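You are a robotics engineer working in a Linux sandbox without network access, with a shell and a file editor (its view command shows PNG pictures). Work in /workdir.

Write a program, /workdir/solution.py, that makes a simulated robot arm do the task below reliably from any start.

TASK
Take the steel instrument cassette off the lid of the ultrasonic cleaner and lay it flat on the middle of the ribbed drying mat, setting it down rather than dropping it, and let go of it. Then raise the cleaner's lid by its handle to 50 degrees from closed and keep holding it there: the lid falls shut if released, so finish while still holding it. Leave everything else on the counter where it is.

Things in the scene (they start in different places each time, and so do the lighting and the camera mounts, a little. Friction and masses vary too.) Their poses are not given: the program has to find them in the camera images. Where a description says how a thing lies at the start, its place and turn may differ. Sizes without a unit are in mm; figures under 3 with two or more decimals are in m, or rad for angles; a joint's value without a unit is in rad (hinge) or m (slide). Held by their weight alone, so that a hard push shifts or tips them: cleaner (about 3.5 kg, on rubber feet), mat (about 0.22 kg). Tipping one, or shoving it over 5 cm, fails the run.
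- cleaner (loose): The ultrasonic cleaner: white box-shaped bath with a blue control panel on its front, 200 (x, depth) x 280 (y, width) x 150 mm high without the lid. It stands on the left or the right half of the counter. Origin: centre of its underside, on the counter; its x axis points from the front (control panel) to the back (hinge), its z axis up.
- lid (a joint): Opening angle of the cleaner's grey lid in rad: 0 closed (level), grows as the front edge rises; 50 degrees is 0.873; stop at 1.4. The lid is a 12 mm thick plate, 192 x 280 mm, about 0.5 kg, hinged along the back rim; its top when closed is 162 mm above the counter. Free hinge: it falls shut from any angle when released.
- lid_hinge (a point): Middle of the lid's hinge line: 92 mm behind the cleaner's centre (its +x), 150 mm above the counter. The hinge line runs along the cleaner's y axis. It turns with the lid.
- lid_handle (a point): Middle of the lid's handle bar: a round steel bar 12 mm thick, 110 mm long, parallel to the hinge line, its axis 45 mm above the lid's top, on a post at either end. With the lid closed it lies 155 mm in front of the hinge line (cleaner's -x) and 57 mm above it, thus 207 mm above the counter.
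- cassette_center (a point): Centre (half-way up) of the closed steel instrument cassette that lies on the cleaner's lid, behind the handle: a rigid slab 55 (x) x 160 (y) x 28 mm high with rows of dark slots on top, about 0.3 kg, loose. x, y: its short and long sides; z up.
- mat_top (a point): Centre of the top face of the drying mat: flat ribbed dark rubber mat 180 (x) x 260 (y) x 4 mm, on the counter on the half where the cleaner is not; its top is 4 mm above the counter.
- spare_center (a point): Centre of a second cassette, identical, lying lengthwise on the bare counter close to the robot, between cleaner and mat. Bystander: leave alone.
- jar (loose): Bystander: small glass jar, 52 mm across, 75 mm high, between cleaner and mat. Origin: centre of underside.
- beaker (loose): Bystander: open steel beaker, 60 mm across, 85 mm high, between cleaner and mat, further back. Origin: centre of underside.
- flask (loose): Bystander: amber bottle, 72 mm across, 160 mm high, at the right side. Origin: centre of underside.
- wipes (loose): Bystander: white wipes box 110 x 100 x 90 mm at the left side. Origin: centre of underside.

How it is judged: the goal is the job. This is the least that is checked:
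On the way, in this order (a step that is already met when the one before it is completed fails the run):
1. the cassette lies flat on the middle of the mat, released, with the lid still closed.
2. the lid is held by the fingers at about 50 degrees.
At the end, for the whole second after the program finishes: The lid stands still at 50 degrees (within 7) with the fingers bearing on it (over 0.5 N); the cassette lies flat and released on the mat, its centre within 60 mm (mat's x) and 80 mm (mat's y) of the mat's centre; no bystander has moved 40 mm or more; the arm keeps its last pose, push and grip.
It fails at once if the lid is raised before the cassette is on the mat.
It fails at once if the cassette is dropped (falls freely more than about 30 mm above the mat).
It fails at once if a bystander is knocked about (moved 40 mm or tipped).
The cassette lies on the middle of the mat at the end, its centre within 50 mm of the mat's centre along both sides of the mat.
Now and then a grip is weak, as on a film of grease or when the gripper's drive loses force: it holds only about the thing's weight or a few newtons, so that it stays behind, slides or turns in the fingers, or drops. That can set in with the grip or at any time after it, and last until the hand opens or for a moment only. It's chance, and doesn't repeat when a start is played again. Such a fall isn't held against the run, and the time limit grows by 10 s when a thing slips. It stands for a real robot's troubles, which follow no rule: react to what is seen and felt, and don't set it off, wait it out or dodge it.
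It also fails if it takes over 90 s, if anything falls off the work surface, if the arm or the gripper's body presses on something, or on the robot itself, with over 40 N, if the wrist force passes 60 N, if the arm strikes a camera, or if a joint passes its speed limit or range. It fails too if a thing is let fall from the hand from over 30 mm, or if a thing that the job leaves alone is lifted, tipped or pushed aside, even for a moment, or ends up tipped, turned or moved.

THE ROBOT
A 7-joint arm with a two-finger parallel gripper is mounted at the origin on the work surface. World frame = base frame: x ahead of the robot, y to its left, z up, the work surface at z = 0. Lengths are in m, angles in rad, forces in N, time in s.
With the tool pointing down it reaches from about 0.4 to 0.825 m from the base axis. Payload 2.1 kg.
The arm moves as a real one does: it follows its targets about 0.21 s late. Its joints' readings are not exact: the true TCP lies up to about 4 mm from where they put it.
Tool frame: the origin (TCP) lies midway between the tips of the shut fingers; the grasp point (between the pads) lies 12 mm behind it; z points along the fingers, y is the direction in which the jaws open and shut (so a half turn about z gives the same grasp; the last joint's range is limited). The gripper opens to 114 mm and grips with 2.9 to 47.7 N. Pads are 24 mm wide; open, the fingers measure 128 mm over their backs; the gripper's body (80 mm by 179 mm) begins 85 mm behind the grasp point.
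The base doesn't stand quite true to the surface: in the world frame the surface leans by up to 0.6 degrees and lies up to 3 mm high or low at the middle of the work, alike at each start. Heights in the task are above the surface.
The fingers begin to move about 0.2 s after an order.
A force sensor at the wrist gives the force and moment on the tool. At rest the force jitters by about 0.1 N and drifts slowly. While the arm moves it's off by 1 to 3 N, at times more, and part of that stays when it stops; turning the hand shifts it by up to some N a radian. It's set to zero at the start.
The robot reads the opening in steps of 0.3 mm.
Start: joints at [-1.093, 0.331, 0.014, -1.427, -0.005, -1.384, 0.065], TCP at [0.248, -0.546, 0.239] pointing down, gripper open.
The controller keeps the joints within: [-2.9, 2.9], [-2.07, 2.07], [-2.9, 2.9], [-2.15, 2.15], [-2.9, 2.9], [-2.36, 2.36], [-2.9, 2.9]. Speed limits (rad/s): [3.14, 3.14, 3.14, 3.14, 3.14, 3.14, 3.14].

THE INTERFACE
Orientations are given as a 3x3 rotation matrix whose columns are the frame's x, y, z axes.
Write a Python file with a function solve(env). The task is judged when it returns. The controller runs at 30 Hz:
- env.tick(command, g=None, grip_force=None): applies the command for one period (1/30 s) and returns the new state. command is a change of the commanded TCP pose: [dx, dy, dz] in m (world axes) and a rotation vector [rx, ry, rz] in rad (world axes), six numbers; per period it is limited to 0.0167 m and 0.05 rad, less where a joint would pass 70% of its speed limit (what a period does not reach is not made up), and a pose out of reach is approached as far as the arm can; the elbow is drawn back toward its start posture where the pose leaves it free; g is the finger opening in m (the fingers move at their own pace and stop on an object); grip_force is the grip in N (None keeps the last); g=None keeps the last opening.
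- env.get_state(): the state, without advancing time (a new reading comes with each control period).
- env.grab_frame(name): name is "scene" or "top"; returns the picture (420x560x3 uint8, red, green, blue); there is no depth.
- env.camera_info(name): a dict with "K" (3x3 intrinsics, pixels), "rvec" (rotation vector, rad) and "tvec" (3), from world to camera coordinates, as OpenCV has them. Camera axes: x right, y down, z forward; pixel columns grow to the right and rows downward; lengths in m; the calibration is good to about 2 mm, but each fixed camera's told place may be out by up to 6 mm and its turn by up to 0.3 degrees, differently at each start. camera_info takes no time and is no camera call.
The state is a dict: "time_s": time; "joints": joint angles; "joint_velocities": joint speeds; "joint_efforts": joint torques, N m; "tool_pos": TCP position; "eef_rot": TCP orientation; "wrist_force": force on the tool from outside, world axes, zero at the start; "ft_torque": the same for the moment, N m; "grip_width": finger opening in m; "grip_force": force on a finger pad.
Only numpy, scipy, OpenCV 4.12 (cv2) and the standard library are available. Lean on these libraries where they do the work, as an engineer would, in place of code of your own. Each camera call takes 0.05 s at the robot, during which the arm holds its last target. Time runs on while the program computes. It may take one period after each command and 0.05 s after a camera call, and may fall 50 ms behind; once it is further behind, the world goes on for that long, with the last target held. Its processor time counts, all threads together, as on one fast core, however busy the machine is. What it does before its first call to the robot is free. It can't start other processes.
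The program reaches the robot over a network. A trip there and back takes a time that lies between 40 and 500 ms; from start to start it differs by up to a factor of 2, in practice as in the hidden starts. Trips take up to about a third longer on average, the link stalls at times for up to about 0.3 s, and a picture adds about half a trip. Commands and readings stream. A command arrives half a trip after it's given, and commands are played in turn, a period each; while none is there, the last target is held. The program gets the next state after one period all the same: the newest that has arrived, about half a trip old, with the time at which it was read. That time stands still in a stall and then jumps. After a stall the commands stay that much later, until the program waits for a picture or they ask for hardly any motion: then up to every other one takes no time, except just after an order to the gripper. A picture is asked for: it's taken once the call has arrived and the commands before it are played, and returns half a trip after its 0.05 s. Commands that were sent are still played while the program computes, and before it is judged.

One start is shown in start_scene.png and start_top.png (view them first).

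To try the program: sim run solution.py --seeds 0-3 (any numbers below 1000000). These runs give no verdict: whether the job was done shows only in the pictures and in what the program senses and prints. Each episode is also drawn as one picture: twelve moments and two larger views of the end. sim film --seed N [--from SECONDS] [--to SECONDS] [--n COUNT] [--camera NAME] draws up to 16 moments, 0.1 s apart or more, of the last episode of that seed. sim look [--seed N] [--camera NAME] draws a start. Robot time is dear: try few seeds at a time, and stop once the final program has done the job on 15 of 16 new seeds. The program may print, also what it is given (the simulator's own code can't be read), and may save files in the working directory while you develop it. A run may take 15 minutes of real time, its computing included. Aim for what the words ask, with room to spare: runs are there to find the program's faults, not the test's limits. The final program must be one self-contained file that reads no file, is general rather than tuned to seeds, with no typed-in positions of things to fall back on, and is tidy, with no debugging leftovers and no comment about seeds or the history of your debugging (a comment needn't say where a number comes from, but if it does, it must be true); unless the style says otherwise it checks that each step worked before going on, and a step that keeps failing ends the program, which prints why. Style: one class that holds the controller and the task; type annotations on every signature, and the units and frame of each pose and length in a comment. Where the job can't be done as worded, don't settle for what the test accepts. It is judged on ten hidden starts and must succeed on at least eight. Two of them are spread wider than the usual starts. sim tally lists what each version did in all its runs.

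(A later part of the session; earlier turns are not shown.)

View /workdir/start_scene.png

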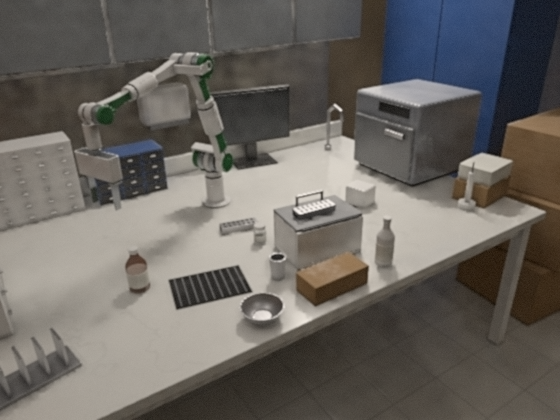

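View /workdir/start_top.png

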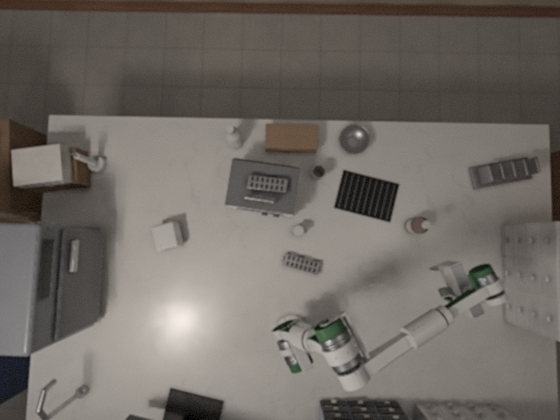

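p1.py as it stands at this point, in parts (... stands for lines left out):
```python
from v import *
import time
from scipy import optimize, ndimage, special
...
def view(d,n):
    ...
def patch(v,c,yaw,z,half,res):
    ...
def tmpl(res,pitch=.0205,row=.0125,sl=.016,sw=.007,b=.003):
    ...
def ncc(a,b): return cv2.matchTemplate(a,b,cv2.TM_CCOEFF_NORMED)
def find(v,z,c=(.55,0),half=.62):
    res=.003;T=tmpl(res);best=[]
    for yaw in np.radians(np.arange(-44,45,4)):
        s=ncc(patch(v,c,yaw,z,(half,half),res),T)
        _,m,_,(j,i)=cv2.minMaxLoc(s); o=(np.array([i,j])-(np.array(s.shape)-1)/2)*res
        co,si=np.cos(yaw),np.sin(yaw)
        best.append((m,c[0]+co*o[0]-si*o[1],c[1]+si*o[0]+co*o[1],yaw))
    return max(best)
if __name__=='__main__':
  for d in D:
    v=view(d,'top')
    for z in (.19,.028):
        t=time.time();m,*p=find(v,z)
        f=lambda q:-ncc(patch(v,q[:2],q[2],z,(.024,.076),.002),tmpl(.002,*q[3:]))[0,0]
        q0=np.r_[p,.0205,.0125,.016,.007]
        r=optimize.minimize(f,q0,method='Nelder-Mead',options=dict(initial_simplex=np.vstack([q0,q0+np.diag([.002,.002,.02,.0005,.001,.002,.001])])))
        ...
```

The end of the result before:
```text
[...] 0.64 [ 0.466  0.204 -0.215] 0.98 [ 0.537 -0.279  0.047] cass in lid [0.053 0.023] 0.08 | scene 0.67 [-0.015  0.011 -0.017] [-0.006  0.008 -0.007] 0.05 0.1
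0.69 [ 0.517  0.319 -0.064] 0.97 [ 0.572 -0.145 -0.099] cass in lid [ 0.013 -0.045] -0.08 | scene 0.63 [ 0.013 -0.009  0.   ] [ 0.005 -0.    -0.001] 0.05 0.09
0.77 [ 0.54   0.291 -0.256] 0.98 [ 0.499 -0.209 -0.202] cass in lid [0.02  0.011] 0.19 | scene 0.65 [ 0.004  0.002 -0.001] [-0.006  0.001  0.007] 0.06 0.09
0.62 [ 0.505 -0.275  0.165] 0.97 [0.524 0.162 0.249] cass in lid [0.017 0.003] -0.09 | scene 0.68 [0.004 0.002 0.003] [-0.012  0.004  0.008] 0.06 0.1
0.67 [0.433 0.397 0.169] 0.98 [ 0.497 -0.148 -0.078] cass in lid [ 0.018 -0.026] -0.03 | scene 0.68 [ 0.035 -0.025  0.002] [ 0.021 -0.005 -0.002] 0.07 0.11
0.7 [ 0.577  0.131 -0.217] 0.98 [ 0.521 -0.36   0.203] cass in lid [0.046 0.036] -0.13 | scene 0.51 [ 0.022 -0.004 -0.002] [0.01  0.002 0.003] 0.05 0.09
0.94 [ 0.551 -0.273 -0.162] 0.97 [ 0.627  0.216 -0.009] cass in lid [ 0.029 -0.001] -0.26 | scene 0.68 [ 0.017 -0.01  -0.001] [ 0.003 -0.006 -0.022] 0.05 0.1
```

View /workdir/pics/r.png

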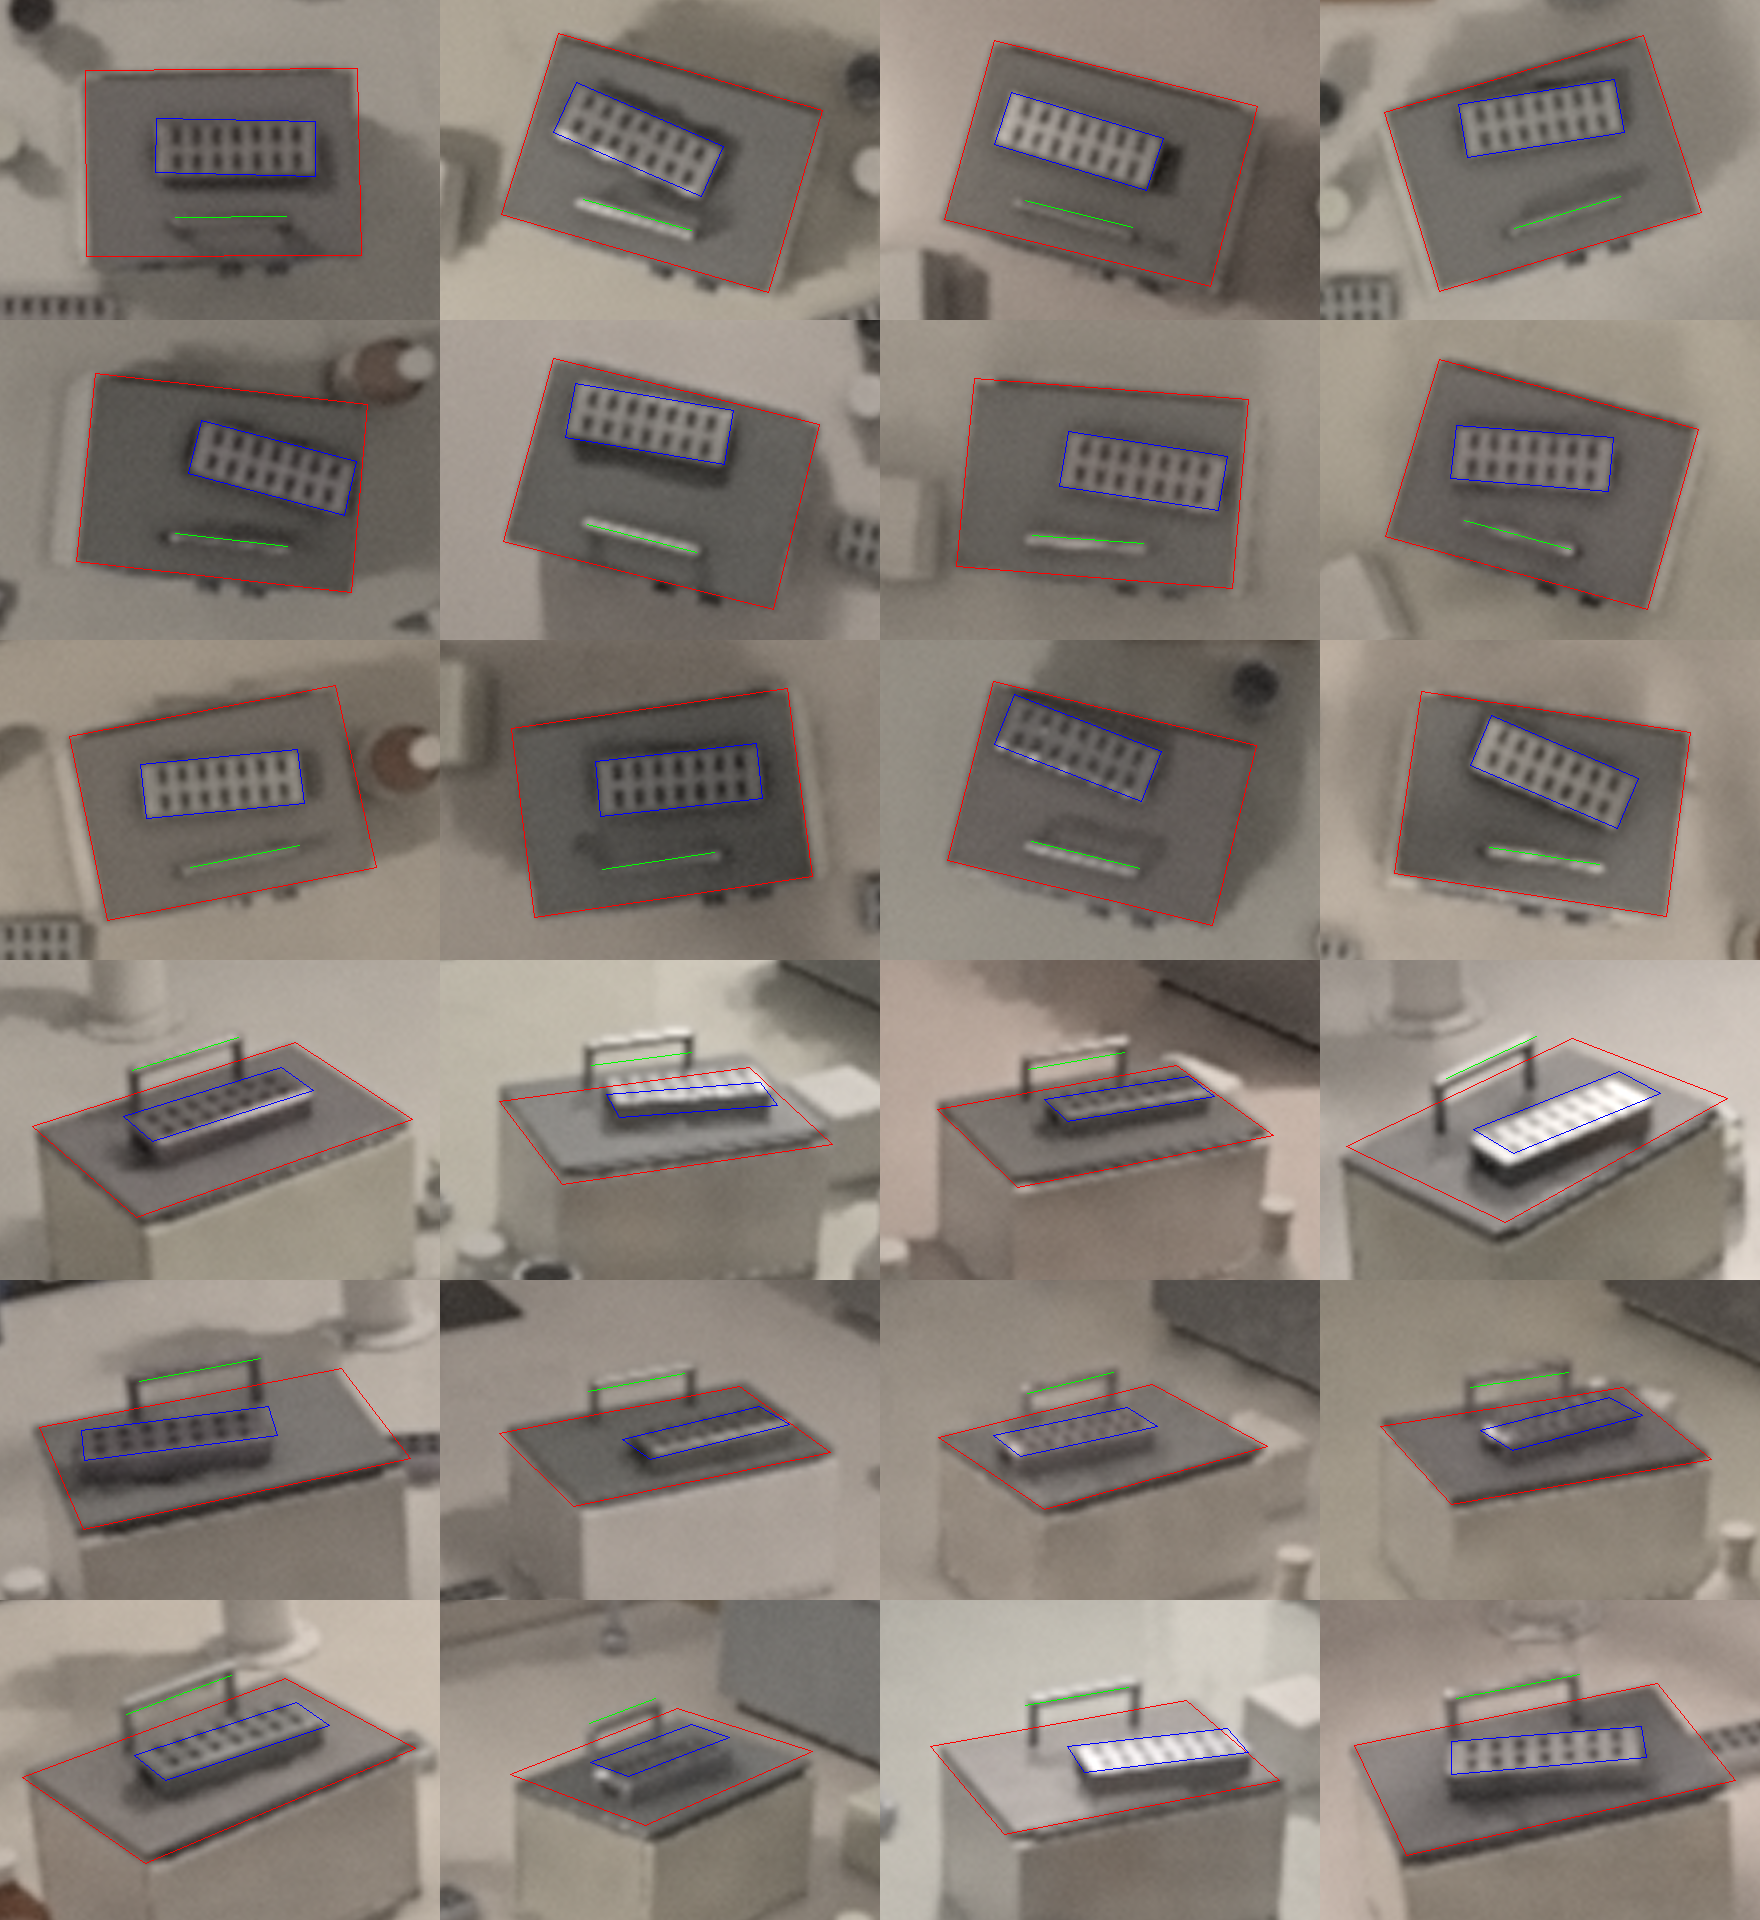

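```bash
cd /workdir; mkdir -p logs; cat > solution.py <<'E'
"""Move the cassette from the cleaner's lid to the drying mat, then hold the lid open at 50 degrees.

Lengths are in m, angles in rad, forces in N and times in s. Unless a comment names another frame,
positions and forces are in the world (robot base) frame. A "place" is a flat pose [x, y, yaw] in that frame.
"""
from typing import Any, Callable, Optional

import cv2
import numpy as np
from scipy import optimize, special
from scipy.spatial.transform import Rotation

Array = np.ndarray
View = tuple[Array, Array]  # log-brightness picture, and its 3x4 projection from world (m) to pixels

PERIOD = 1 / 30
CASSETTE_SIZE = (0.055, 0.160)
CASSETTE_HEIGHT = 0.028
LID_OUTLINE = (0.198, 0.280)
LID_TOP = 0.162
MAT_SIZE = (0.180, 0.260)
MAT_TOP = 0.004
UP = np.array([0., 0, 1])


class Job:
    def __init__(self, env: Any) -> None:
        cv2.setNumThreads(1)
        self.env = env
        self.state = env.get_state()
        self.target = np.array(self.state["tool_pos"])
        self.target_rot = Rotation.from_matrix(self.state["eef_rot"])

    def look(self, camera="top"):
        picture = self.env.grab_frame(camera)
        info = self.env.camera_info(camera)
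        projection = info["K"] @ np.column_stack([cv2.Rodrigues(info["rvec"])[0], info["tvec"]])
        return np.log(picture.mean(axis=2, dtype=np.float32) + 8), projection

    @staticmethod
    def turn(yaw):
        return np.array([[np.cos(yaw), -np.sin(yaw)], [np.sin(yaw), np.cos(yaw)]])

    def patch(self, view, place, height, half, cell):
        nx, ny = (round(h / cell) for h in half)
        plane = np.zeros((4, 3)); plane[:2, :2] = self.turn(place[2]); plane[:, 2] = place[0], place[1], height, 1
        grid = np.array([[0, cell, -nx * cell], [cell, 0, -ny * cell], [0, 0, 1]])
        return cv2.warpPerspective(view[0], view[1] @ plane @ grid, (2 * ny + 1, 2 * nx + 1),
                                   flags=cv2.INTER_LINEAR | cv2.WARP_INVERSE_MAP, borderMode=cv2.BORDER_REPLICATE)

    def slot_score(self, view, place, height, reach, cell):
        x, y = (np.arange(-round(h / cell), round(h / cell) + 1)[:, None] * cell for h in (0.024, 0.076))
        bar = lambda t, w: (special.ndtr((t + w / 2) / .003) - special.ndtr((t - w / 2) / .003)).sum(axis=1)
        slots = -np.outer(bar(x - [-.0135, .0135], .017), bar(y - .02 * np.arange(-3, 4), .007)).astype(np.float32)
        return cv2.matchTemplate(self.patch(view, place, height, (.024 + reach, .076 + reach), cell), slots, cv2.TM_CCOEFF_NORMED)

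    def outline_score(self, view, place, height, size, sat, reach, cell):
        hx, hy = (round(s / 2 / cell) for s in size); r = round(reach / cell) + 1
        im = self.patch(view, place, height, ((hx + r) * cell, (hy + r) * cell), cell)
        gx, gy = (np.tanh(g / cell / sat)[1:-1, 1:-1] for g in np.gradient(im))
        ex = cv2.blur(gx, (2 * hy + 1, 1))[:, hy:-hy]; ey = cv2.blur(gy, (1, 2 * hx + 1))[hx:-hx]
        return (ex[2 * hx:] - ex[:-2 * hx] + ey[:, 2 * hy:] - ey[:, :-2 * hy]) / 4

    def search(self, score, centre, reach, yaws, cell):
        best = []
        for yaw in yaws:
            s = score(np.array([*centre, yaw]), reach, cell)
            _, m, _, (j, i) = cv2.minMaxLoc(s)
            best.append((m, *(centre + self.turn(yaw) @ ((np.array([i, j]) - (np.array(s.shape) - 1) / 2) * cell)), yaw))
        q = np.array(max(best)[1:])
        r = optimize.minimize(lambda p: -score(p, 0, .002)[0, 0], q, method="Nelder-Mead",
                              options=dict(xatol=3e-4, fatol=1e-3, initial_simplex=np.vstack([q, q + np.diag([.002, .002, .02])])))
        return r.x, -r.fun

    def step(self, pos=None, rot=None, g=None, f=None):
        pos = self.target if pos is None else pos
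        rot = self.target_rot if rot is None else rot
        self.state = self.env.tick([*(pos - self.target), *(rot * self.target_rot.inv()).as_rotvec()], g, f)
        self.target, self.target_rot = pos, rot

    def wait(self, t, **k):
        for _ in range(round(t / PERIOD)): self.step(**k)

    def move(self, goal, yaw, speed=.3):
        rot = Rotation.from_euler("xz", [np.pi, yaw])
        p0, r0 = self.target, self.target_rot
        dv = (rot * r0.inv()).as_rotvec()
        cyl = lambda p: np.array([np.hypot(*p[:2]), np.arctan2(p[1], p[0]), p[2]])
        a, b = cyl(p0), cyl(goal)
        L = np.linalg.norm((b - a) * [1, max(a[0], b[0]), 1])
        n = int(np.ceil(max(np.pi / 2 * L / speed, np.pi / 2 * np.linalg.norm(dv) / 1.2, np.sqrt(5 * L / 1.0)) / PERIOD))
        for s in (1 - np.cos(np.linspace(0, np.pi, n + 1)[1:])) / 2:
            r, az, z = a + s * (b - a)
            self.step(np.array([r * np.cos(az), r * np.sin(az), z]), Rotation.from_rotvec(dv * s) * r0)

    def touch(self, v, depth, lim):
        f0 = self.state["wrist_force"][2]
        for _ in range(int(depth / v / PERIOD)):
            self.step(self.target - UP * v * PERIOD)
            if self.state["wrist_force"][2] - f0 > lim: break
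        z = self.state["tool_pos"][2]
        print("touch", z, self.target[2]); return z

    def run(self):
        v = self.look(); Y = np.radians(np.arange(-48, 49, 3))
        c, s = self.search(lambda p, r, k: self.slot_score(v, p, .19, r, k), np.array([.55, 0]), .5, Y, .004)
        l, s2 = self.search(lambda p, r, k: self.outline_score(v, p, LID_TOP, LID_OUTLINE, 20, r, k), c[:2], .12, Y, .004)
        m, s3 = self.search(lambda p, r, k: self.outline_score(v, p, MAT_TOP, MAT_SIZE, 40, r, k), np.array([.55, -.28 * np.sign(l[1])]), .28, Y, .004)
        print(c, s, l, s2, m, s3)
        y = c[2] - np.pi / 2
        self.step(g=.085, f=25)
        self.move(np.r_[c[:2], .28], y, .4); self.wait(1)
        self.move(np.r_[c[:2], .175], y, .1); self.wait(1)
        z = self.touch(.006, .03, 4); self.wait(1)
        self.move(np.r_[c[:2], z + .005], y); self.wait(1)
        self.wait(2, g=0)
        self.move(np.r_[c[:2], .24], y, .15); self.wait(1)
        y = m[2] - np.pi / 2
        self.move(np.r_[m[:2], .24], y, .4)
        self.move(np.r_[m[:2], .025], y, .2); self.wait(1)
        z2 = self.touch(.008, .03, 6); self.wait(1)
        self.move(np.r_[m[:2], z2], y); self.wait(1.5, g=.085)
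        self.move(np.r_[m[:2], .28], y, .3)
        ax = np.r_[self.turn(l[2])[:, 0], 0]
        h = np.r_[l[:2], z + .045 - .017] - .062 * ax
        y = l[2] - np.pi / 2
        self.step(g=.06, f=3)
        self.move(np.r_[h[:2], .28], y, .4); self.wait(.7); self.look()
        self.move(h, y, .1); self.wait(1)
        f0 = self.state["wrist_force"]
        self.wait(2, g=0)
        df = (self.state["wrist_force"] - f0) @ ax; w = self.state["grip_width"]
        print("bar", df, w)
        h = h + np.sign(df) * -1 * max(w - .012, 0) / 2 * ax * -1
        self.move(h, y); self.wait(1.5)
        print("bar", (self.state["wrist_force"] - f0) @ ax, self.state["grip_width"])
        self.wait(1, f=15)
        for s in (1 - np.cos(np.linspace(0, np.pi, 120))) / 2:
            d = self.turn(-s * .873) @ [-.155, .057] - [-.155, .057]
            self.step(h + d[0] * ax + d[1] * UP)
        self.wait(1.5); self.look(); self.look("scene")


def solve(env):
    Job(env).run()
E
cat > wrap.txt <<'E'

_solve = solve
class _Env:
    def __init__(s, e): s.e=e; s.log=[]; s.pics=[]
    def get_state(s): return s.e.get_state()
    def camera_info(s,n): return s.e.camera_info(n)
    def grab_frame(s,n):
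        p=s.e.grab_frame(n); s.pics.append((n,len(s.log),p,s.e.camera_info(n))); return p
    def tick(s,c,g=None,grip_force=None):
        st=s.e.tick(c,g,grip_force); s.log.append((np.array(c),g,grip_force,st)); return st
def solve(env):
    import pickle,os
    e=_Env(env); s0=env.get_state()
    try: _solve(e)
    finally:
        k=len(os.listdir('logs')); pickle.dump((s0,e.log,e.pics),open(f'logs/{k}_{int(e.pics[0][2].sum())%1000}.pkl','wb')); print('log',k,int(e.pics[0][2].sum())%1000)
E
cat > plot.py <<'E'
import pickle,sys,glob,numpy as np,cv2
def load(k):
    s0,log,pics=pickle.load(open(glob.glob(f'logs/{k}_*.pkl')[0] if '_' not in str(k) else f'logs/{k}.pkl','rb'))
    g=lambda n:np.array([l[3][n] for l in log])
    return dict(t=g('time_s'),cmd=s0['tool_pos']+np.cumsum([l[0][:3] for l in log],0),p=g('tool_pos'),f=g('wrist_force'),m=g('ft_torque'),w=g('grip_width'),gf=g('grip_force'),q=g('joints'),R=g('eef_rot'),pics=pics,log=log)
if __name__=='__main__':
    L=load(sys.argv[1]);t=L['t']
    a,b=(float(sys.argv[2]),float(sys.argv[3])) if len(sys.argv)>2 else (0,t[-1])
    k=(t>=a)&(t<=b)
    P=[('pos',L['p']),('cmd-pos mm',np.clip((L['cmd']-L['p'])*1e3,-15,15)),('force',L['f']),('torque',L['m']),('width mm, gripN',np.c_[L['w']*1e3,L['gf']])]
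    H,W=230,1700;im=np.full((H*len(P),W,3),255,np.uint8)
    for i,(n,y) in enumerate(P):
        y=y[k];lo,hi=y.min(),y.max()
        X=lambda x:60+(x-a)/(b-a)*(W-70);Y=lambda v:i*H+H-15-(v-lo)/(hi-lo+1e-9)*(H-30)
        for x in range(int(a)+1,int(b)+1):
            cv2.line(im,(int(X(x)),i*H),(int(X(x)),i*H+H),(230,)*3); cv2.putText(im,str(x),(int(X(x)),i*H+H-2),0,.35,(0,0,0))
        for v in np.linspace(lo,hi,6):
            cv2.line(im,(60,int(Y(v))),(W,int(Y(v))),(230,)*3); cv2.putText(im,f'{v:.3g}',(0,int(Y(v))),0,.4,(0,0,0))
        for c,col in zip(y.T,((0,0,255),(0,160,0),(255,0,0))): cv2.polylines(im,[np.c_[X(t[k]),Y(c)].astype(np.int32)],False,col,1,cv2.LINE_AA)
        cv2.putText(im,n,(70,i*H+14),0,.5,(0,0,0))
    cv2.imwrite('pics/plot.png',im)
E
cat solution.py wrap.txt > dev.py; time sim run dev.py --seeds 0; python3 plot.py 0
```

View /workdir/pics/plot.png

```text
seed 0: ran (45.27 s, 0.06 s of it while the program computed)
  peaks (forces smoothed over 0.04 s; joint_speed as a share of its limit): {'wrist_N': 11.25, 'joint_speed': 0.35}
  printed:
    [ 0.56753274  0.26116933 -0.44665004] 0.8377997279167175 [ 0.54556402  0.24262796 -0.30545378] 0.8002773523330688 [ 0.56723842 -0.18890655  0.13341547] 0.955011785030365
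    touch 0.16411184706470588 0.1583999999999995
    touch 0.012122160367065983 0.0058000000000000464
    bar 4.525938999840413 0.012084
    bar 4.641735034972117 0.012084
    log 0 134
seed 0 drawn, picture: /workdir/pics/film_13_0.png
1 run

real	1m12.475s
user	0m0.027s
sys	0m0.012s
```

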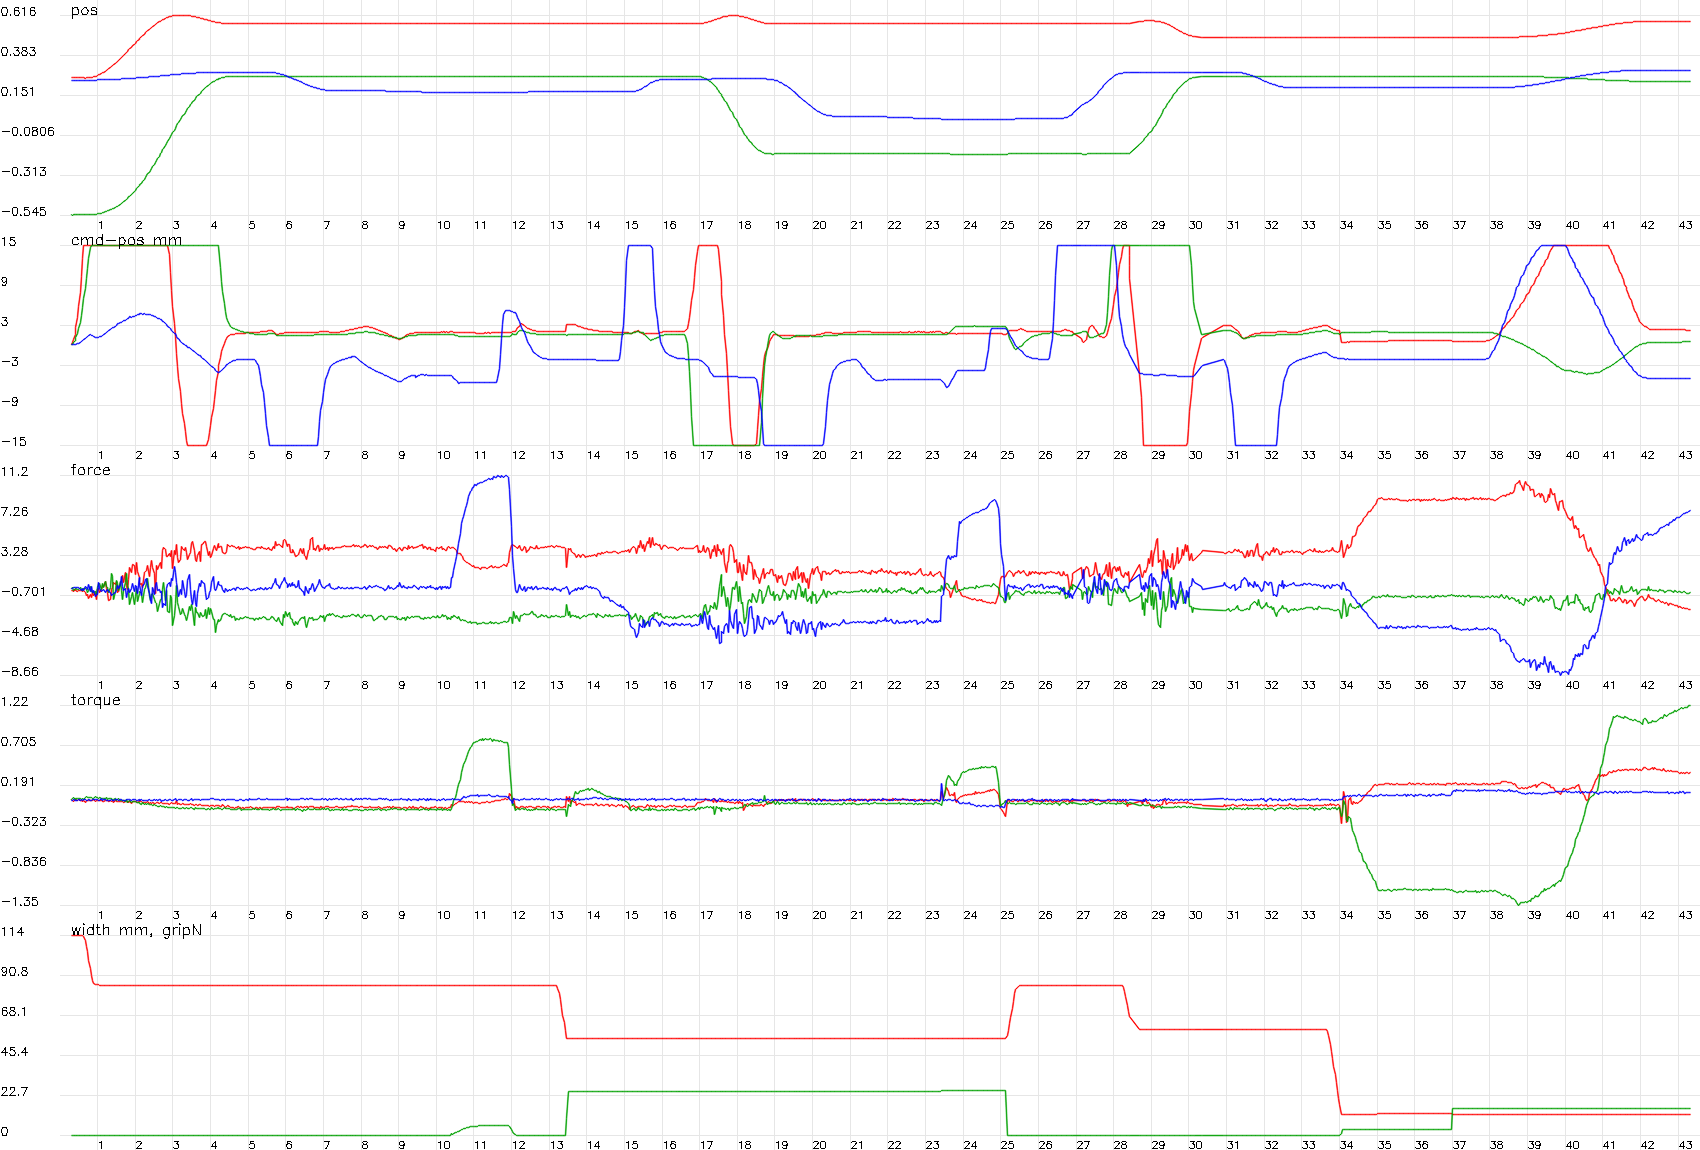

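View /workdir/pics/film_13_0.png

```bash
cd /workdir; python3 -c "
from plot import *
np.set_printoptions(precision=2,suppress=True,linewidth=200)
L=load(0)
for a,b,s in ((0,1,2),(9.8,12.6,3),(23,25.4,3),(33.4,35.4,2),(37.5,43.3,8)):
  for i in np.where((L['t']>a)&(L['t']<b))[0][::s]: print(round(L['t'][i],2),L['cmd'][i]*1e3,L['p'][i]*1e3,L['f'][i],L['m'][i],round(L['w'][i]*1e3,1),round(L['gf'][i],1))
  print()
print(L['q'].min(0),L['q'].max(0)); print(L['R'][300])
ims=[cv2.resize(p[2][...,::-1],None,fx=3,fy=3,interpolation=cv2.INTER_CUBIC)[250:1000,450:1250] for p in L['pics'][1:]]
cv2.imwrite('pics/r.png',np.hstack(ims))
"
```

View /workdir/pics/r.png

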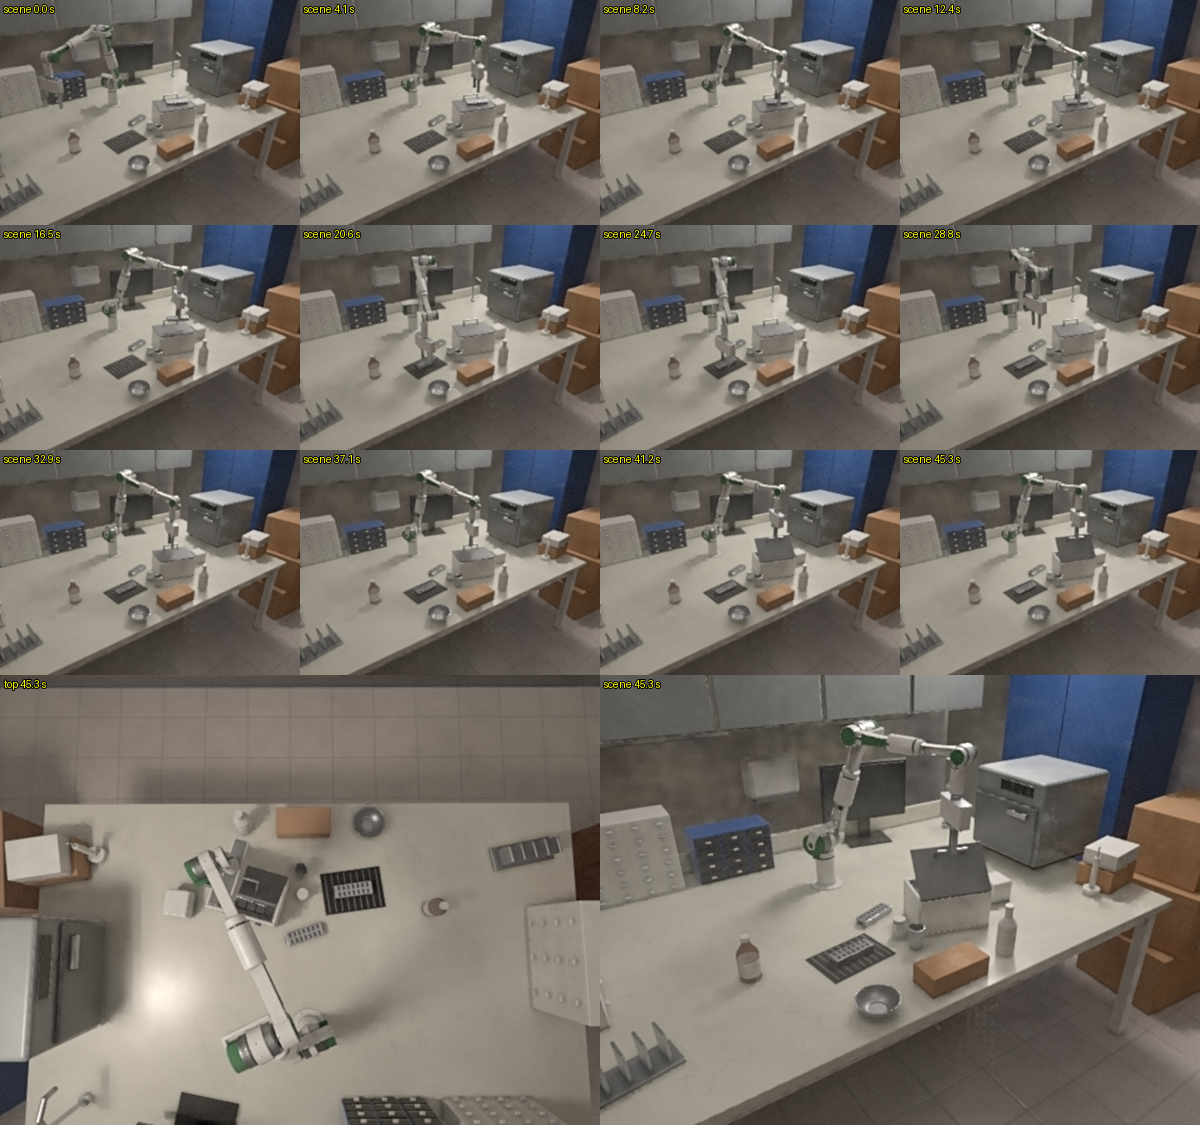

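```text
0.3 [ 250.32 -544.66  236.37] [ 250.21 -544.7   236.37] [-0.26 -0.01 -0.02] [ 0.  0. -0.] 113.5 0.0
0.36 [ 250.96 -544.39  236.4 ] [ 250.13 -544.73  236.37] [-0.36 -0.21  0.03] [-0.02  0.03  0.01] 113.5 0.0
0.42 [ 252.86 -543.57  236.5 ] [ 250.21 -544.7   236.37] [-0.24 -0.07  0.07] [ 0.01  0.02 -0.01] 113.5 0.0
0.5 [ 256.02 -542.2   236.66] [ 250.18 -544.72  236.37] [-0.24 -0.14  0.01] [ 0.    0.01 -0.  ] 113.5 0.0
0.57 [ 260.41 -540.24  236.88] [ 250.17 -544.72  236.37] [-0.25 -0.17 -0.25] [-0.01  0.    0.  ] 113.5 0.0
0.63 [ 266.02 -537.69  237.17] [ 250.15 -544.74  236.38] [-0.23 -0.02 -0.26] [-0.    0.01  0.01] 112.9 0.0
0.7 [ 272.8  -534.5   237.51] [ 250.14 -544.42  236.44] [-0.75 -0.16  0.  ] [-0.01  0.04 -0.  ] 107.2 0.0
0.77 [ 280.73 -530.65  237.92] [ 251.31 -543.59  236.47] [-1.02 -0.21  0.31] [-0.01  0.03  0.  ] 98.9 0.0
0.83 [ 289.74 -526.09  238.39] [ 253.58 -542.67  236.91] [-0.96 -0.34  0.11] [-0.01  0.03 -0.01] 90.3 0.0
0.9 [ 299.79 -520.79  238.91] [ 256.97 -541.45  237.67] [-0.7  -0.44 -0.26] [0.01 0.02 0.01] 86.2 0.0
0.97 [ 310.8  -514.68  239.5 ] [ 261.55 -539.64  238.42] [-1.18 -0.7  -0.63] [-0.01  0.03  0.01] 85.2 0.0

9.83 [567.53 261.17 163.  ] [565.6  259.63 167.55] [ 4.   -3.02  0.2 ] [-0.1  -0.12  0.01] 84.9 0.0
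9.93 [567.53 261.17 162.4 ] [565.59 259.63 166.97] [ 3.79 -2.86  0.02] [-0.1  -0.12  0.01] 84.9 0.0
10.03 [567.53 261.17 161.8 ] [565.59 259.63 166.38] [ 4.03 -2.72 -0.15] [-0.11 -0.12 -0.  ] 84.9 0.0
10.13 [567.53 261.17 161.2 ] [565.58 259.63 165.78] [ 4.17 -2.87 -0.14] [-0.1  -0.11  0.01] 84.9 0.0
10.23 [567.53 261.17 160.6 ] [565.58 259.63 165.18] [ 3.77 -2.78  0.12] [-0.1  -0.12 -0.  ] 84.9 0.0
10.33 [567.53 261.17 160.  ] [565.58 259.63 164.58] [ 4.16 -2.98 -0.06] [-0.1  -0.12  0.  ] 84.9 0.0
10.43 [567.53 261.17 159.4 ] [565.58 259.62 164.2 ] [ 4.06 -2.95  1.06] [-0.07 -0.08  0.01] 84.9 0.5
10.53 [567.53 261.17 158.8 ] [565.66 259.78 164.14] [ 3.72 -2.92  3.09] [-0.05  0.09  0.  ] 84.9 1.5
10.63 [567.53 261.17 158.4 ] [565.72 259.89 164.09] [ 3.39 -3.22  5.44] [-0.03  0.26 -0.01] 84.9 2.6
10.73 [567.53 261.17 158.4 ] [565.72 259.89 164.05] [ 2.82 -3.24  7.1 ] [-0.03  0.45  0.05] 84.9 3.6
10.82 [567.53 261.17 158.4 ] [565.73 259.88 164.02] [ 2.49 -3.45  8.58] [-0.03  0.58  0.04] 84.9 4.2
10.93 [567.53 261.17 158.4 ] [565.73 259.88 164.  ] [ 2.27 -3.54  9.69] [-0.03  0.68  0.06] 84.9 4.8
11.02 [567.53 261.17 158.4 ] [565.73 259.88 163.99] [ 2.03 -3.47 10.25] [-0.04  0.73  0.05] 84.9 5.0
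11.12 [567.53 261.17 158.4 ] [565.73 259.88 163.99] [ 2.02 -3.57 10.36] [-0.04  0.76  0.05] 84.9 5.1
11.23 [567.53 261.17 158.4 ] [565.73 259.88 163.99] [ 2.06 -3.4  10.53] [-0.03  0.78  0.05] 84.9 5.2
11.33 [567.53 261.17 158.4 ] [565.73 259.88 163.99] [ 1.98 -3.51 10.69] [-0.02  0.78  0.06] 84.9 5.3
11.43 [567.53 261.17 158.4 ] [565.73 259.88 163.99] [ 2.09 -3.32 10.84] [-0.03  0.78  0.06] 84.9 5.3
11.53 [567.53 261.17 158.4 ] [565.73 259.88 163.99] [ 2.02 -3.51 11.11] [-0.02  0.77  0.05] 84.9 5.4
11.63 [567.53 261.17 158.93] [565.73 259.87 163.99] [ 2.06 -3.5  11.19] [-0.01  0.76  0.05] 84.9 5.5
11.72 [567.53 261.17 164.95] [565.72 259.87 163.98] [ 2.16 -3.41 11.19] [-0.    0.75  0.05] 84.9 5.5
11.83 [567.53 261.17 169.11] [565.72 259.87 163.99] [ 2.23 -3.37 11.14] [0.01 0.73 0.04] 84.9 5.5
11.92 [567.53 261.17 169.11] [565.71 259.86 163.99] [ 2.49 -3.39 11.  ] [0.02 0.67 0.04] 84.9 5.4
12.03 [567.53 261.17 169.11] [565.47 259.46 164.14] [ 4.31 -3.57  3.26] [-0.02 -0.07 -0.05] 84.9 1.7
12.13 [567.53 261.17 169.11] [565.24 259.54 164.49] [ 4.06 -2.73 -0.47] [-0.08 -0.12  0.  ] 84.9 0.0
12.23 [567.53 261.17 169.11] [564.44 258.96 166.01] [ 3.97 -2.73  0.06] [-0.09 -0.13  0.  ] 84.9 0.0
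12.33 [567.53 261.17 169.11] [564.55 259.12 167.21] [ 4.1  -2.52  0.12] [-0.09 -0.13  0.01] 84.9 0.0
12.43 [567.53 261.17 169.11] [564.99 259.28 168.57] [ 3.75 -2.67  0.03] [-0.1  -0.13  0.01] 84.9 0.0
12.53 [567.53 261.17 169.11] [565.27 259.42 169.7 ] [ 4.05 -2.35  0.1 ] [-0.08 -0.12  0.01] 84.9 0.0

23.03 [ 567.24 -188.91   10.07] [ 565.29 -190.45   15.19] [ 1.33 -0.41 -3.28] [ 0.01 -0.05 -0.  ] 55.0 24.9
23.13 [ 567.24 -188.91    9.27] [ 565.29 -190.46   14.39] [ 1.63 -0.43 -3.22] [-0.01 -0.05  0.01] 55.0 24.9
23.23 [ 567.24 -188.91    8.47] [ 565.29 -190.45   13.59] [ 1.37 -0.32 -3.28] [ 0.   -0.04 -0.01] 55.0 24.9
23.32 [ 567.24 -188.91    7.67] [ 565.29 -190.46   12.86] [ 1.42 -0.28 -3.42] [-0.   -0.05  0.  ] 55.0 24.9
23.43 [ 567.24 -188.91    6.87] [ 565.32 -190.49   12.18] [ 1.12  0.28 -0.89] [ 0.11 -0.07  0.21] 55.0 25.1
23.53 [ 567.24 -188.91    6.07] [ 565.44 -190.47   12.16] [0.15 0.39 1.73] [0.12 0.13 0.  ] 55.0 25.0
23.63 [ 567.24 -188.91    5.8 ] [ 565.47 -190.73   11.77] [-0.32  0.    2.94] [0.05 0.31 0.  ] 55.0 25.0
23.73 [ 567.24 -188.91    5.8 ] [ 565.55 -191.37   10.7 ] [-0.03 -0.1   3.07] [ 0.06  0.23 -0.01] 55.0 25.0
23.82 [ 567.24 -188.91    5.8 ] [ 565.59 -191.76    9.77] [ 0.72 -0.5   3.17] [-0.04  0.19 -0.  ] 55.0 25.0
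23.92 [ 567.24 -188.91    5.8 ] [ 565.58 -191.76    9.65] [-0.48 -0.26  6.38] [ 0.04  0.3  -0.05] 55.0 25.0
24.02 [ 567.24 -188.91    5.8 ] [ 565.59 -191.75    9.64] [-0.85  0.01  6.85] [ 0.06  0.35 -0.04] 55.0 25.0
24.12 [ 567.24 -188.91    5.8 ] [ 565.58 -191.76    9.64] [-0.92 -0.09  7.01] [ 0.07  0.38 -0.05] 55.0 25.0
24.23 [ 567.24 -188.91    5.8 ] [ 565.58 -191.75    9.64] [-1.15  0.02  7.32] [ 0.07  0.38 -0.06] 55.0 25.0
24.33 [ 567.24 -188.91    5.8 ] [ 565.59 -191.75    9.64] [-1.11 -0.01  7.49] [ 0.1   0.4  -0.07] 55.0 25.0
24.43 [ 567.24 -188.91    5.8 ] [ 565.59 -191.75    9.64] [-1.11  0.07  7.63] [ 0.09  0.41 -0.07] 55.0 25.0
24.52 [ 567.24 -188.91    5.8 ] [ 565.58 -191.75    9.63] [-1.32  0.13  7.83] [ 0.1   0.42 -0.07] 55.0 25.0
24.63 [ 567.24 -188.91    7.38] [ 565.58 -191.75    9.63] [-1.45  0.23  7.86] [ 0.11  0.41 -0.08] 55.0 25.0
24.73 [ 567.24 -188.91   11.7 ] [ 565.58 -191.75    9.63] [-1.5   0.18  8.55] [ 0.13  0.41 -0.07] 55.0 25.0
24.83 [ 567.24 -188.91   12.12] [ 565.58 -191.75    9.63] [-1.56  0.35  8.75] [ 0.13  0.42 -0.08] 55.0 25.0
24.93 [ 567.24 -188.91   12.12] [ 565.57 -191.75    9.63] [-0.68  0.04  7.94] [ 0.07  0.22 -0.08] 55.0 25.0
25.03 [ 567.24 -188.91   12.12] [ 565.58 -191.75    9.67] [ 1.1  -0.9   3.28] [-0.12 -0.06 -0.08] 55.0 25.0
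25.13 [ 567.24 -188.91   12.12] [ 565.62 -191.73    9.72] [ 1.16 -1.46 -1.21] [-0.21 -0.01 -0.05] 55.0 25.0
25.23 [ 567.24 -188.91   12.12] [ 565.01 -189.95   10.58] [ 1.75 -1.11  0.15] [-0.02 -0.03 -0.  ] 63.3 0.0
25.33 [ 567.24 -188.91   12.12] [ 565.08 -188.66   11.66] [ 1.16 -0.51 -0.02] [-0.01 -0.05  0.01] 76.0 0.0

33.42 [486.43 261.27 192.11] [483.73 259.28 193.5 ] [ 3.62 -2.14  0.26] [-0.07 -0.12  0.01] 60.1 0.0
33.48 [486.43 261.27 192.11] [483.64 259.22 193.4 ] [ 3.68 -1.82  0.26] [-0.07 -0.12 -0.  ] 60.1 0.0
33.55 [486.43 261.27 192.11] [483.55 259.16 193.3 ] [ 3.64 -2.08  0.21] [-0.07 -0.1   0.01] 60.1 0.0
33.62 [486.43 261.27 192.11] [483.46 259.11 193.22] [ 3.68 -2.01 -0.03] [-0.07 -0.09 -0.  ] 60.1 0.0
33.68 [486.43 261.27 192.11] [483.55 259.16 193.41] [ 3.73 -2.07  0.26] [-0.06 -0.13  0.  ] 58.5 0.0
33.75 [486.43 261.27 192.11] [483.79 259.3  193.66] [ 3.77 -2.19 -0.06] [-0.05 -0.12 -0.  ] 51.5 0.0
33.82 [486.43 261.27 192.11] [484.   259.43 193.85] [ 3.99 -2.13  0.31] [-0.06 -0.1   0.01] 43.2 0.0
33.88 [486.43 261.27 192.11] [484.15 259.53 193.98] [ 3.62 -2.27  0.23] [-0.07 -0.1  -0.01] 34.3 0.0
33.95 [486.43 261.27 192.11] [484.25 259.59 194.08] [ 3.56 -2.17  0.33] [-0.06 -0.13 -0.01] 25.4 0.0
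34.01 [486.43 261.27 192.11] [484.3  259.63 194.14] [ 3.63 -2.25  0.22] [-0.07 -0.1   0.01] 17.5 0.0
34.08 [486.43 261.27 192.11] [485.99 259.39 194.2 ] [ 3.9  -2.4   0.58] [-0.13 -0.16  0.  ] 11.8 3.0
34.15 [486.43 261.27 192.11] [486.01 259.38 194.22] [ 3.62 -1.72  0.05] [-0.01 -0.07  0.05] 11.8 3.0
34.21 [486.43 261.27 192.11] [485.98 259.4  194.21] [ 4.3  -2.75 -0.2 ] [-0.25 -0.28  0.06] 11.8 3.0
34.28 [486.43 261.27 192.11] [485.98 259.37 194.23] [ 4.13 -1.54 -0.34] [ 0.03 -0.24  0.06] 11.8 3.0
34.35 [486.43 261.27 192.11] [485.96 259.37 194.23] [ 5.09 -1.96 -0.84] [-0.06 -0.39  0.05] 11.8 3.0
34.42 [486.43 261.27 192.11] [485.95 259.37 194.24] [ 5.25 -2.01 -1.16] [-0.05 -0.48  0.06] 11.8 3.0
34.48 [486.43 261.27 192.11] [485.94 259.37 194.24] [ 5.98 -1.89 -1.51] [-0.05 -0.58  0.05] 11.8 3.0
34.54 [486.43 261.27 192.11] [485.93 259.37 194.25] [ 6.26 -1.68 -1.57] [-0.03 -0.66  0.07] 11.8 3.0
34.62 [486.43 261.27 192.11] [485.91 259.36 194.26] [ 6.65 -1.65 -2.15] [ 0.02 -0.74  0.06] 11.8 3.0
34.67 [486.43 261.27 192.11] [485.91 259.35 194.27] [ 6.99 -1.46 -2.33] [ 0.06 -0.8   0.05] 11.8 3.0
34.75 [486.43 261.27 192.11] [485.9  259.33 194.27] [ 7.43 -1.27 -2.66] [ 0.09 -0.88  0.06] 11.8 3.0
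34.82 [486.43 261.27 192.11] [485.89 259.33 194.28] [ 7.61 -1.15 -3.  ] [ 0.13 -0.94  0.06] 11.8 3.0
34.88 [486.43 261.27 192.11] [485.89 259.31 194.29] [ 7.93 -0.87 -3.27] [ 0.16 -0.99  0.05] 11.8 3.0
34.95 [486.43 261.27 192.11] [485.88 259.31 194.3 ] [ 8.35 -0.91 -3.59] [ 0.2  -1.05  0.06] 11.8 3.0
35.01 [486.43 261.27 192.11] [485.86 259.31 194.31] [ 8.81 -0.96 -3.91] [ 0.19 -1.14  0.05] 12.1 3.0
35.08 [486.43 261.27 192.11] [485.85 259.32 194.31] [ 8.89 -0.96 -3.91] [ 0.2  -1.16  0.07] 12.1 3.0
35.14 [486.43 261.27 192.11] [485.85 259.32 194.32] [ 8.93 -0.78 -3.97] [ 0.2  -1.16  0.06] 12.1 3.0
35.22 [486.43 261.27 192.11] [485.86 259.32 194.31] [ 8.77 -0.82 -4.05] [ 0.21 -1.17  0.05] 12.1 3.0
35.28 [486.43 261.27 192.11] [485.86 259.32 194.31] [ 8.78 -0.68 -3.99] [ 0.2  -1.15  0.06] 12.1 3.0
35.35 [486.47 261.26 192.11] [485.86 259.32 194.32] [ 8.84 -0.84 -3.78] [ 0.2  -1.17  0.06] 12.1 3.0

37.52 [486.47 261.26 192.11] [485.89 259.33 194.3 ] [ 8.85 -0.87 -4.12] [ 0.21 -1.18  0.11] 11.4 15.0
37.78 [486.47 261.26 192.11] [485.89 259.32 194.3 ] [ 8.85 -0.86 -4.09] [ 0.2  -1.17  0.12] 11.4 15.0
38.04 [486.77 261.17 192.96] [485.9  259.33 194.3 ] [ 8.82 -0.82 -4.04] [ 0.21 -1.16  0.12] 11.4 15.0
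38.32 [488.14 260.73 196.66] [485.9  259.32 194.35] [ 9.14 -0.64 -5.18] [ 0.23 -1.22  0.12] 11.4 15.0
38.58 [490.74 259.92 203.05] [486.7  259.07 196.62] [ 9.43 -0.91 -6.31] [ 0.23 -1.27  0.12] 11.4 15.0
38.85 [494.76 258.65 211.71] [488.5  258.48 201.47] [10.22 -1.59 -7.17] [ 0.15 -1.32  0.09] 11.4 15.0
39.12 [500.37 256.88 222.03] [491.62 257.51 208.97] [ 9.77 -1.11 -7.55] [ 0.18 -1.27  0.08] 11.4 15.0
39.38 [507.65 254.58 233.29] [496.09 256.14 218.32] [ 9.37 -1.02 -7.51] [ 0.22 -1.18  0.07] 11.4 15.0
39.65 [516.48 251.8  244.72] [501.88 254.38 228.73] [ 9.34 -1.04 -8.14] [ 0.16 -1.1   0.1 ] 11.4 15.0
39.92 [526.58 248.61 255.6 ] [508.93 252.25 239.51] [ 8.73 -1.6  -8.34] [ 0.13 -0.99  0.1 ] 11.4 15.0
40.18 [537.43 245.19 265.33] [519.2  249.12 252.5 ] [ 7.12 -1.41 -7.72] [ 0.16 -0.67  0.1 ] 11.4 15.0
40.45 [548.37 241.74 273.51] [529.78 245.91 263.59] [ 5.24 -1.64 -6.58] [ 0.09 -0.27  0.1 ] 11.4 15.0
40.72 [558.67 238.49 279.98] [540.26 242.72 272.81] [ 3.46 -2.16 -4.69] [0.14 0.05 0.1 ] 11.4 15.0
40.98 [567.63 235.67 284.74] [550.7  239.53 280.51] [ 1.2  -1.15 -2.07] [0.32 0.47 0.09] 11.4 15.0
41.25 [574.62 233.47 287.94] [560.99 236.42 286.88] [-1.28 -0.63  2.56] [0.36 1.02 0.1 ] 11.4 15.0
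41.52 [579.16 232.03 289.81] [569.09 233.95 291.25] [-1.48 -0.18  4.53] [0.4  1.06 0.09] 11.4 15.0
41.78 [580.95 231.47 290.5 ] [574.84 232.2  294.02] [-1.49 -0.14  4.88] [0.38 1.02 0.09] 11.4 15.0
42.05 [580.97 231.46 290.51] [577.94 231.26 295.34] [-0.8  -0.18  4.8 ] [0.39 0.97 0.11] 11.4 15.0
42.32 [580.97 231.46 290.51] [578.6  231.05 295.55] [-1.03 -0.26  5.23] [0.41 1.01 0.11] 11.4 15.0
42.58 [580.97 231.46 290.51] [578.65 231.03 295.55] [-1.39 -0.28  6.05] [0.38 1.05 0.09] 11.4 15.0
42.85 [580.97 231.46 290.51] [578.68 231.03 295.54] [-1.64 -0.38  6.64] [0.37 1.13 0.09] 11.4 15.0
43.12 [580.97 231.46 290.51] [578.71 231.01 295.54] [-2.03 -0.47  7.33] [0.34 1.17 0.1 ] 11.4 15.0

[-1.09  0.2  -0.06 -1.7  -0.07 -1.53  0.07] [ 0.57  0.53  0.22 -1.25  0.02 -0.92  2.55]
[[-0.43 -0.9  -0.01]
 [-0.9   0.43  0.  ]
 [ 0.    0.01 -1.  ]]
```

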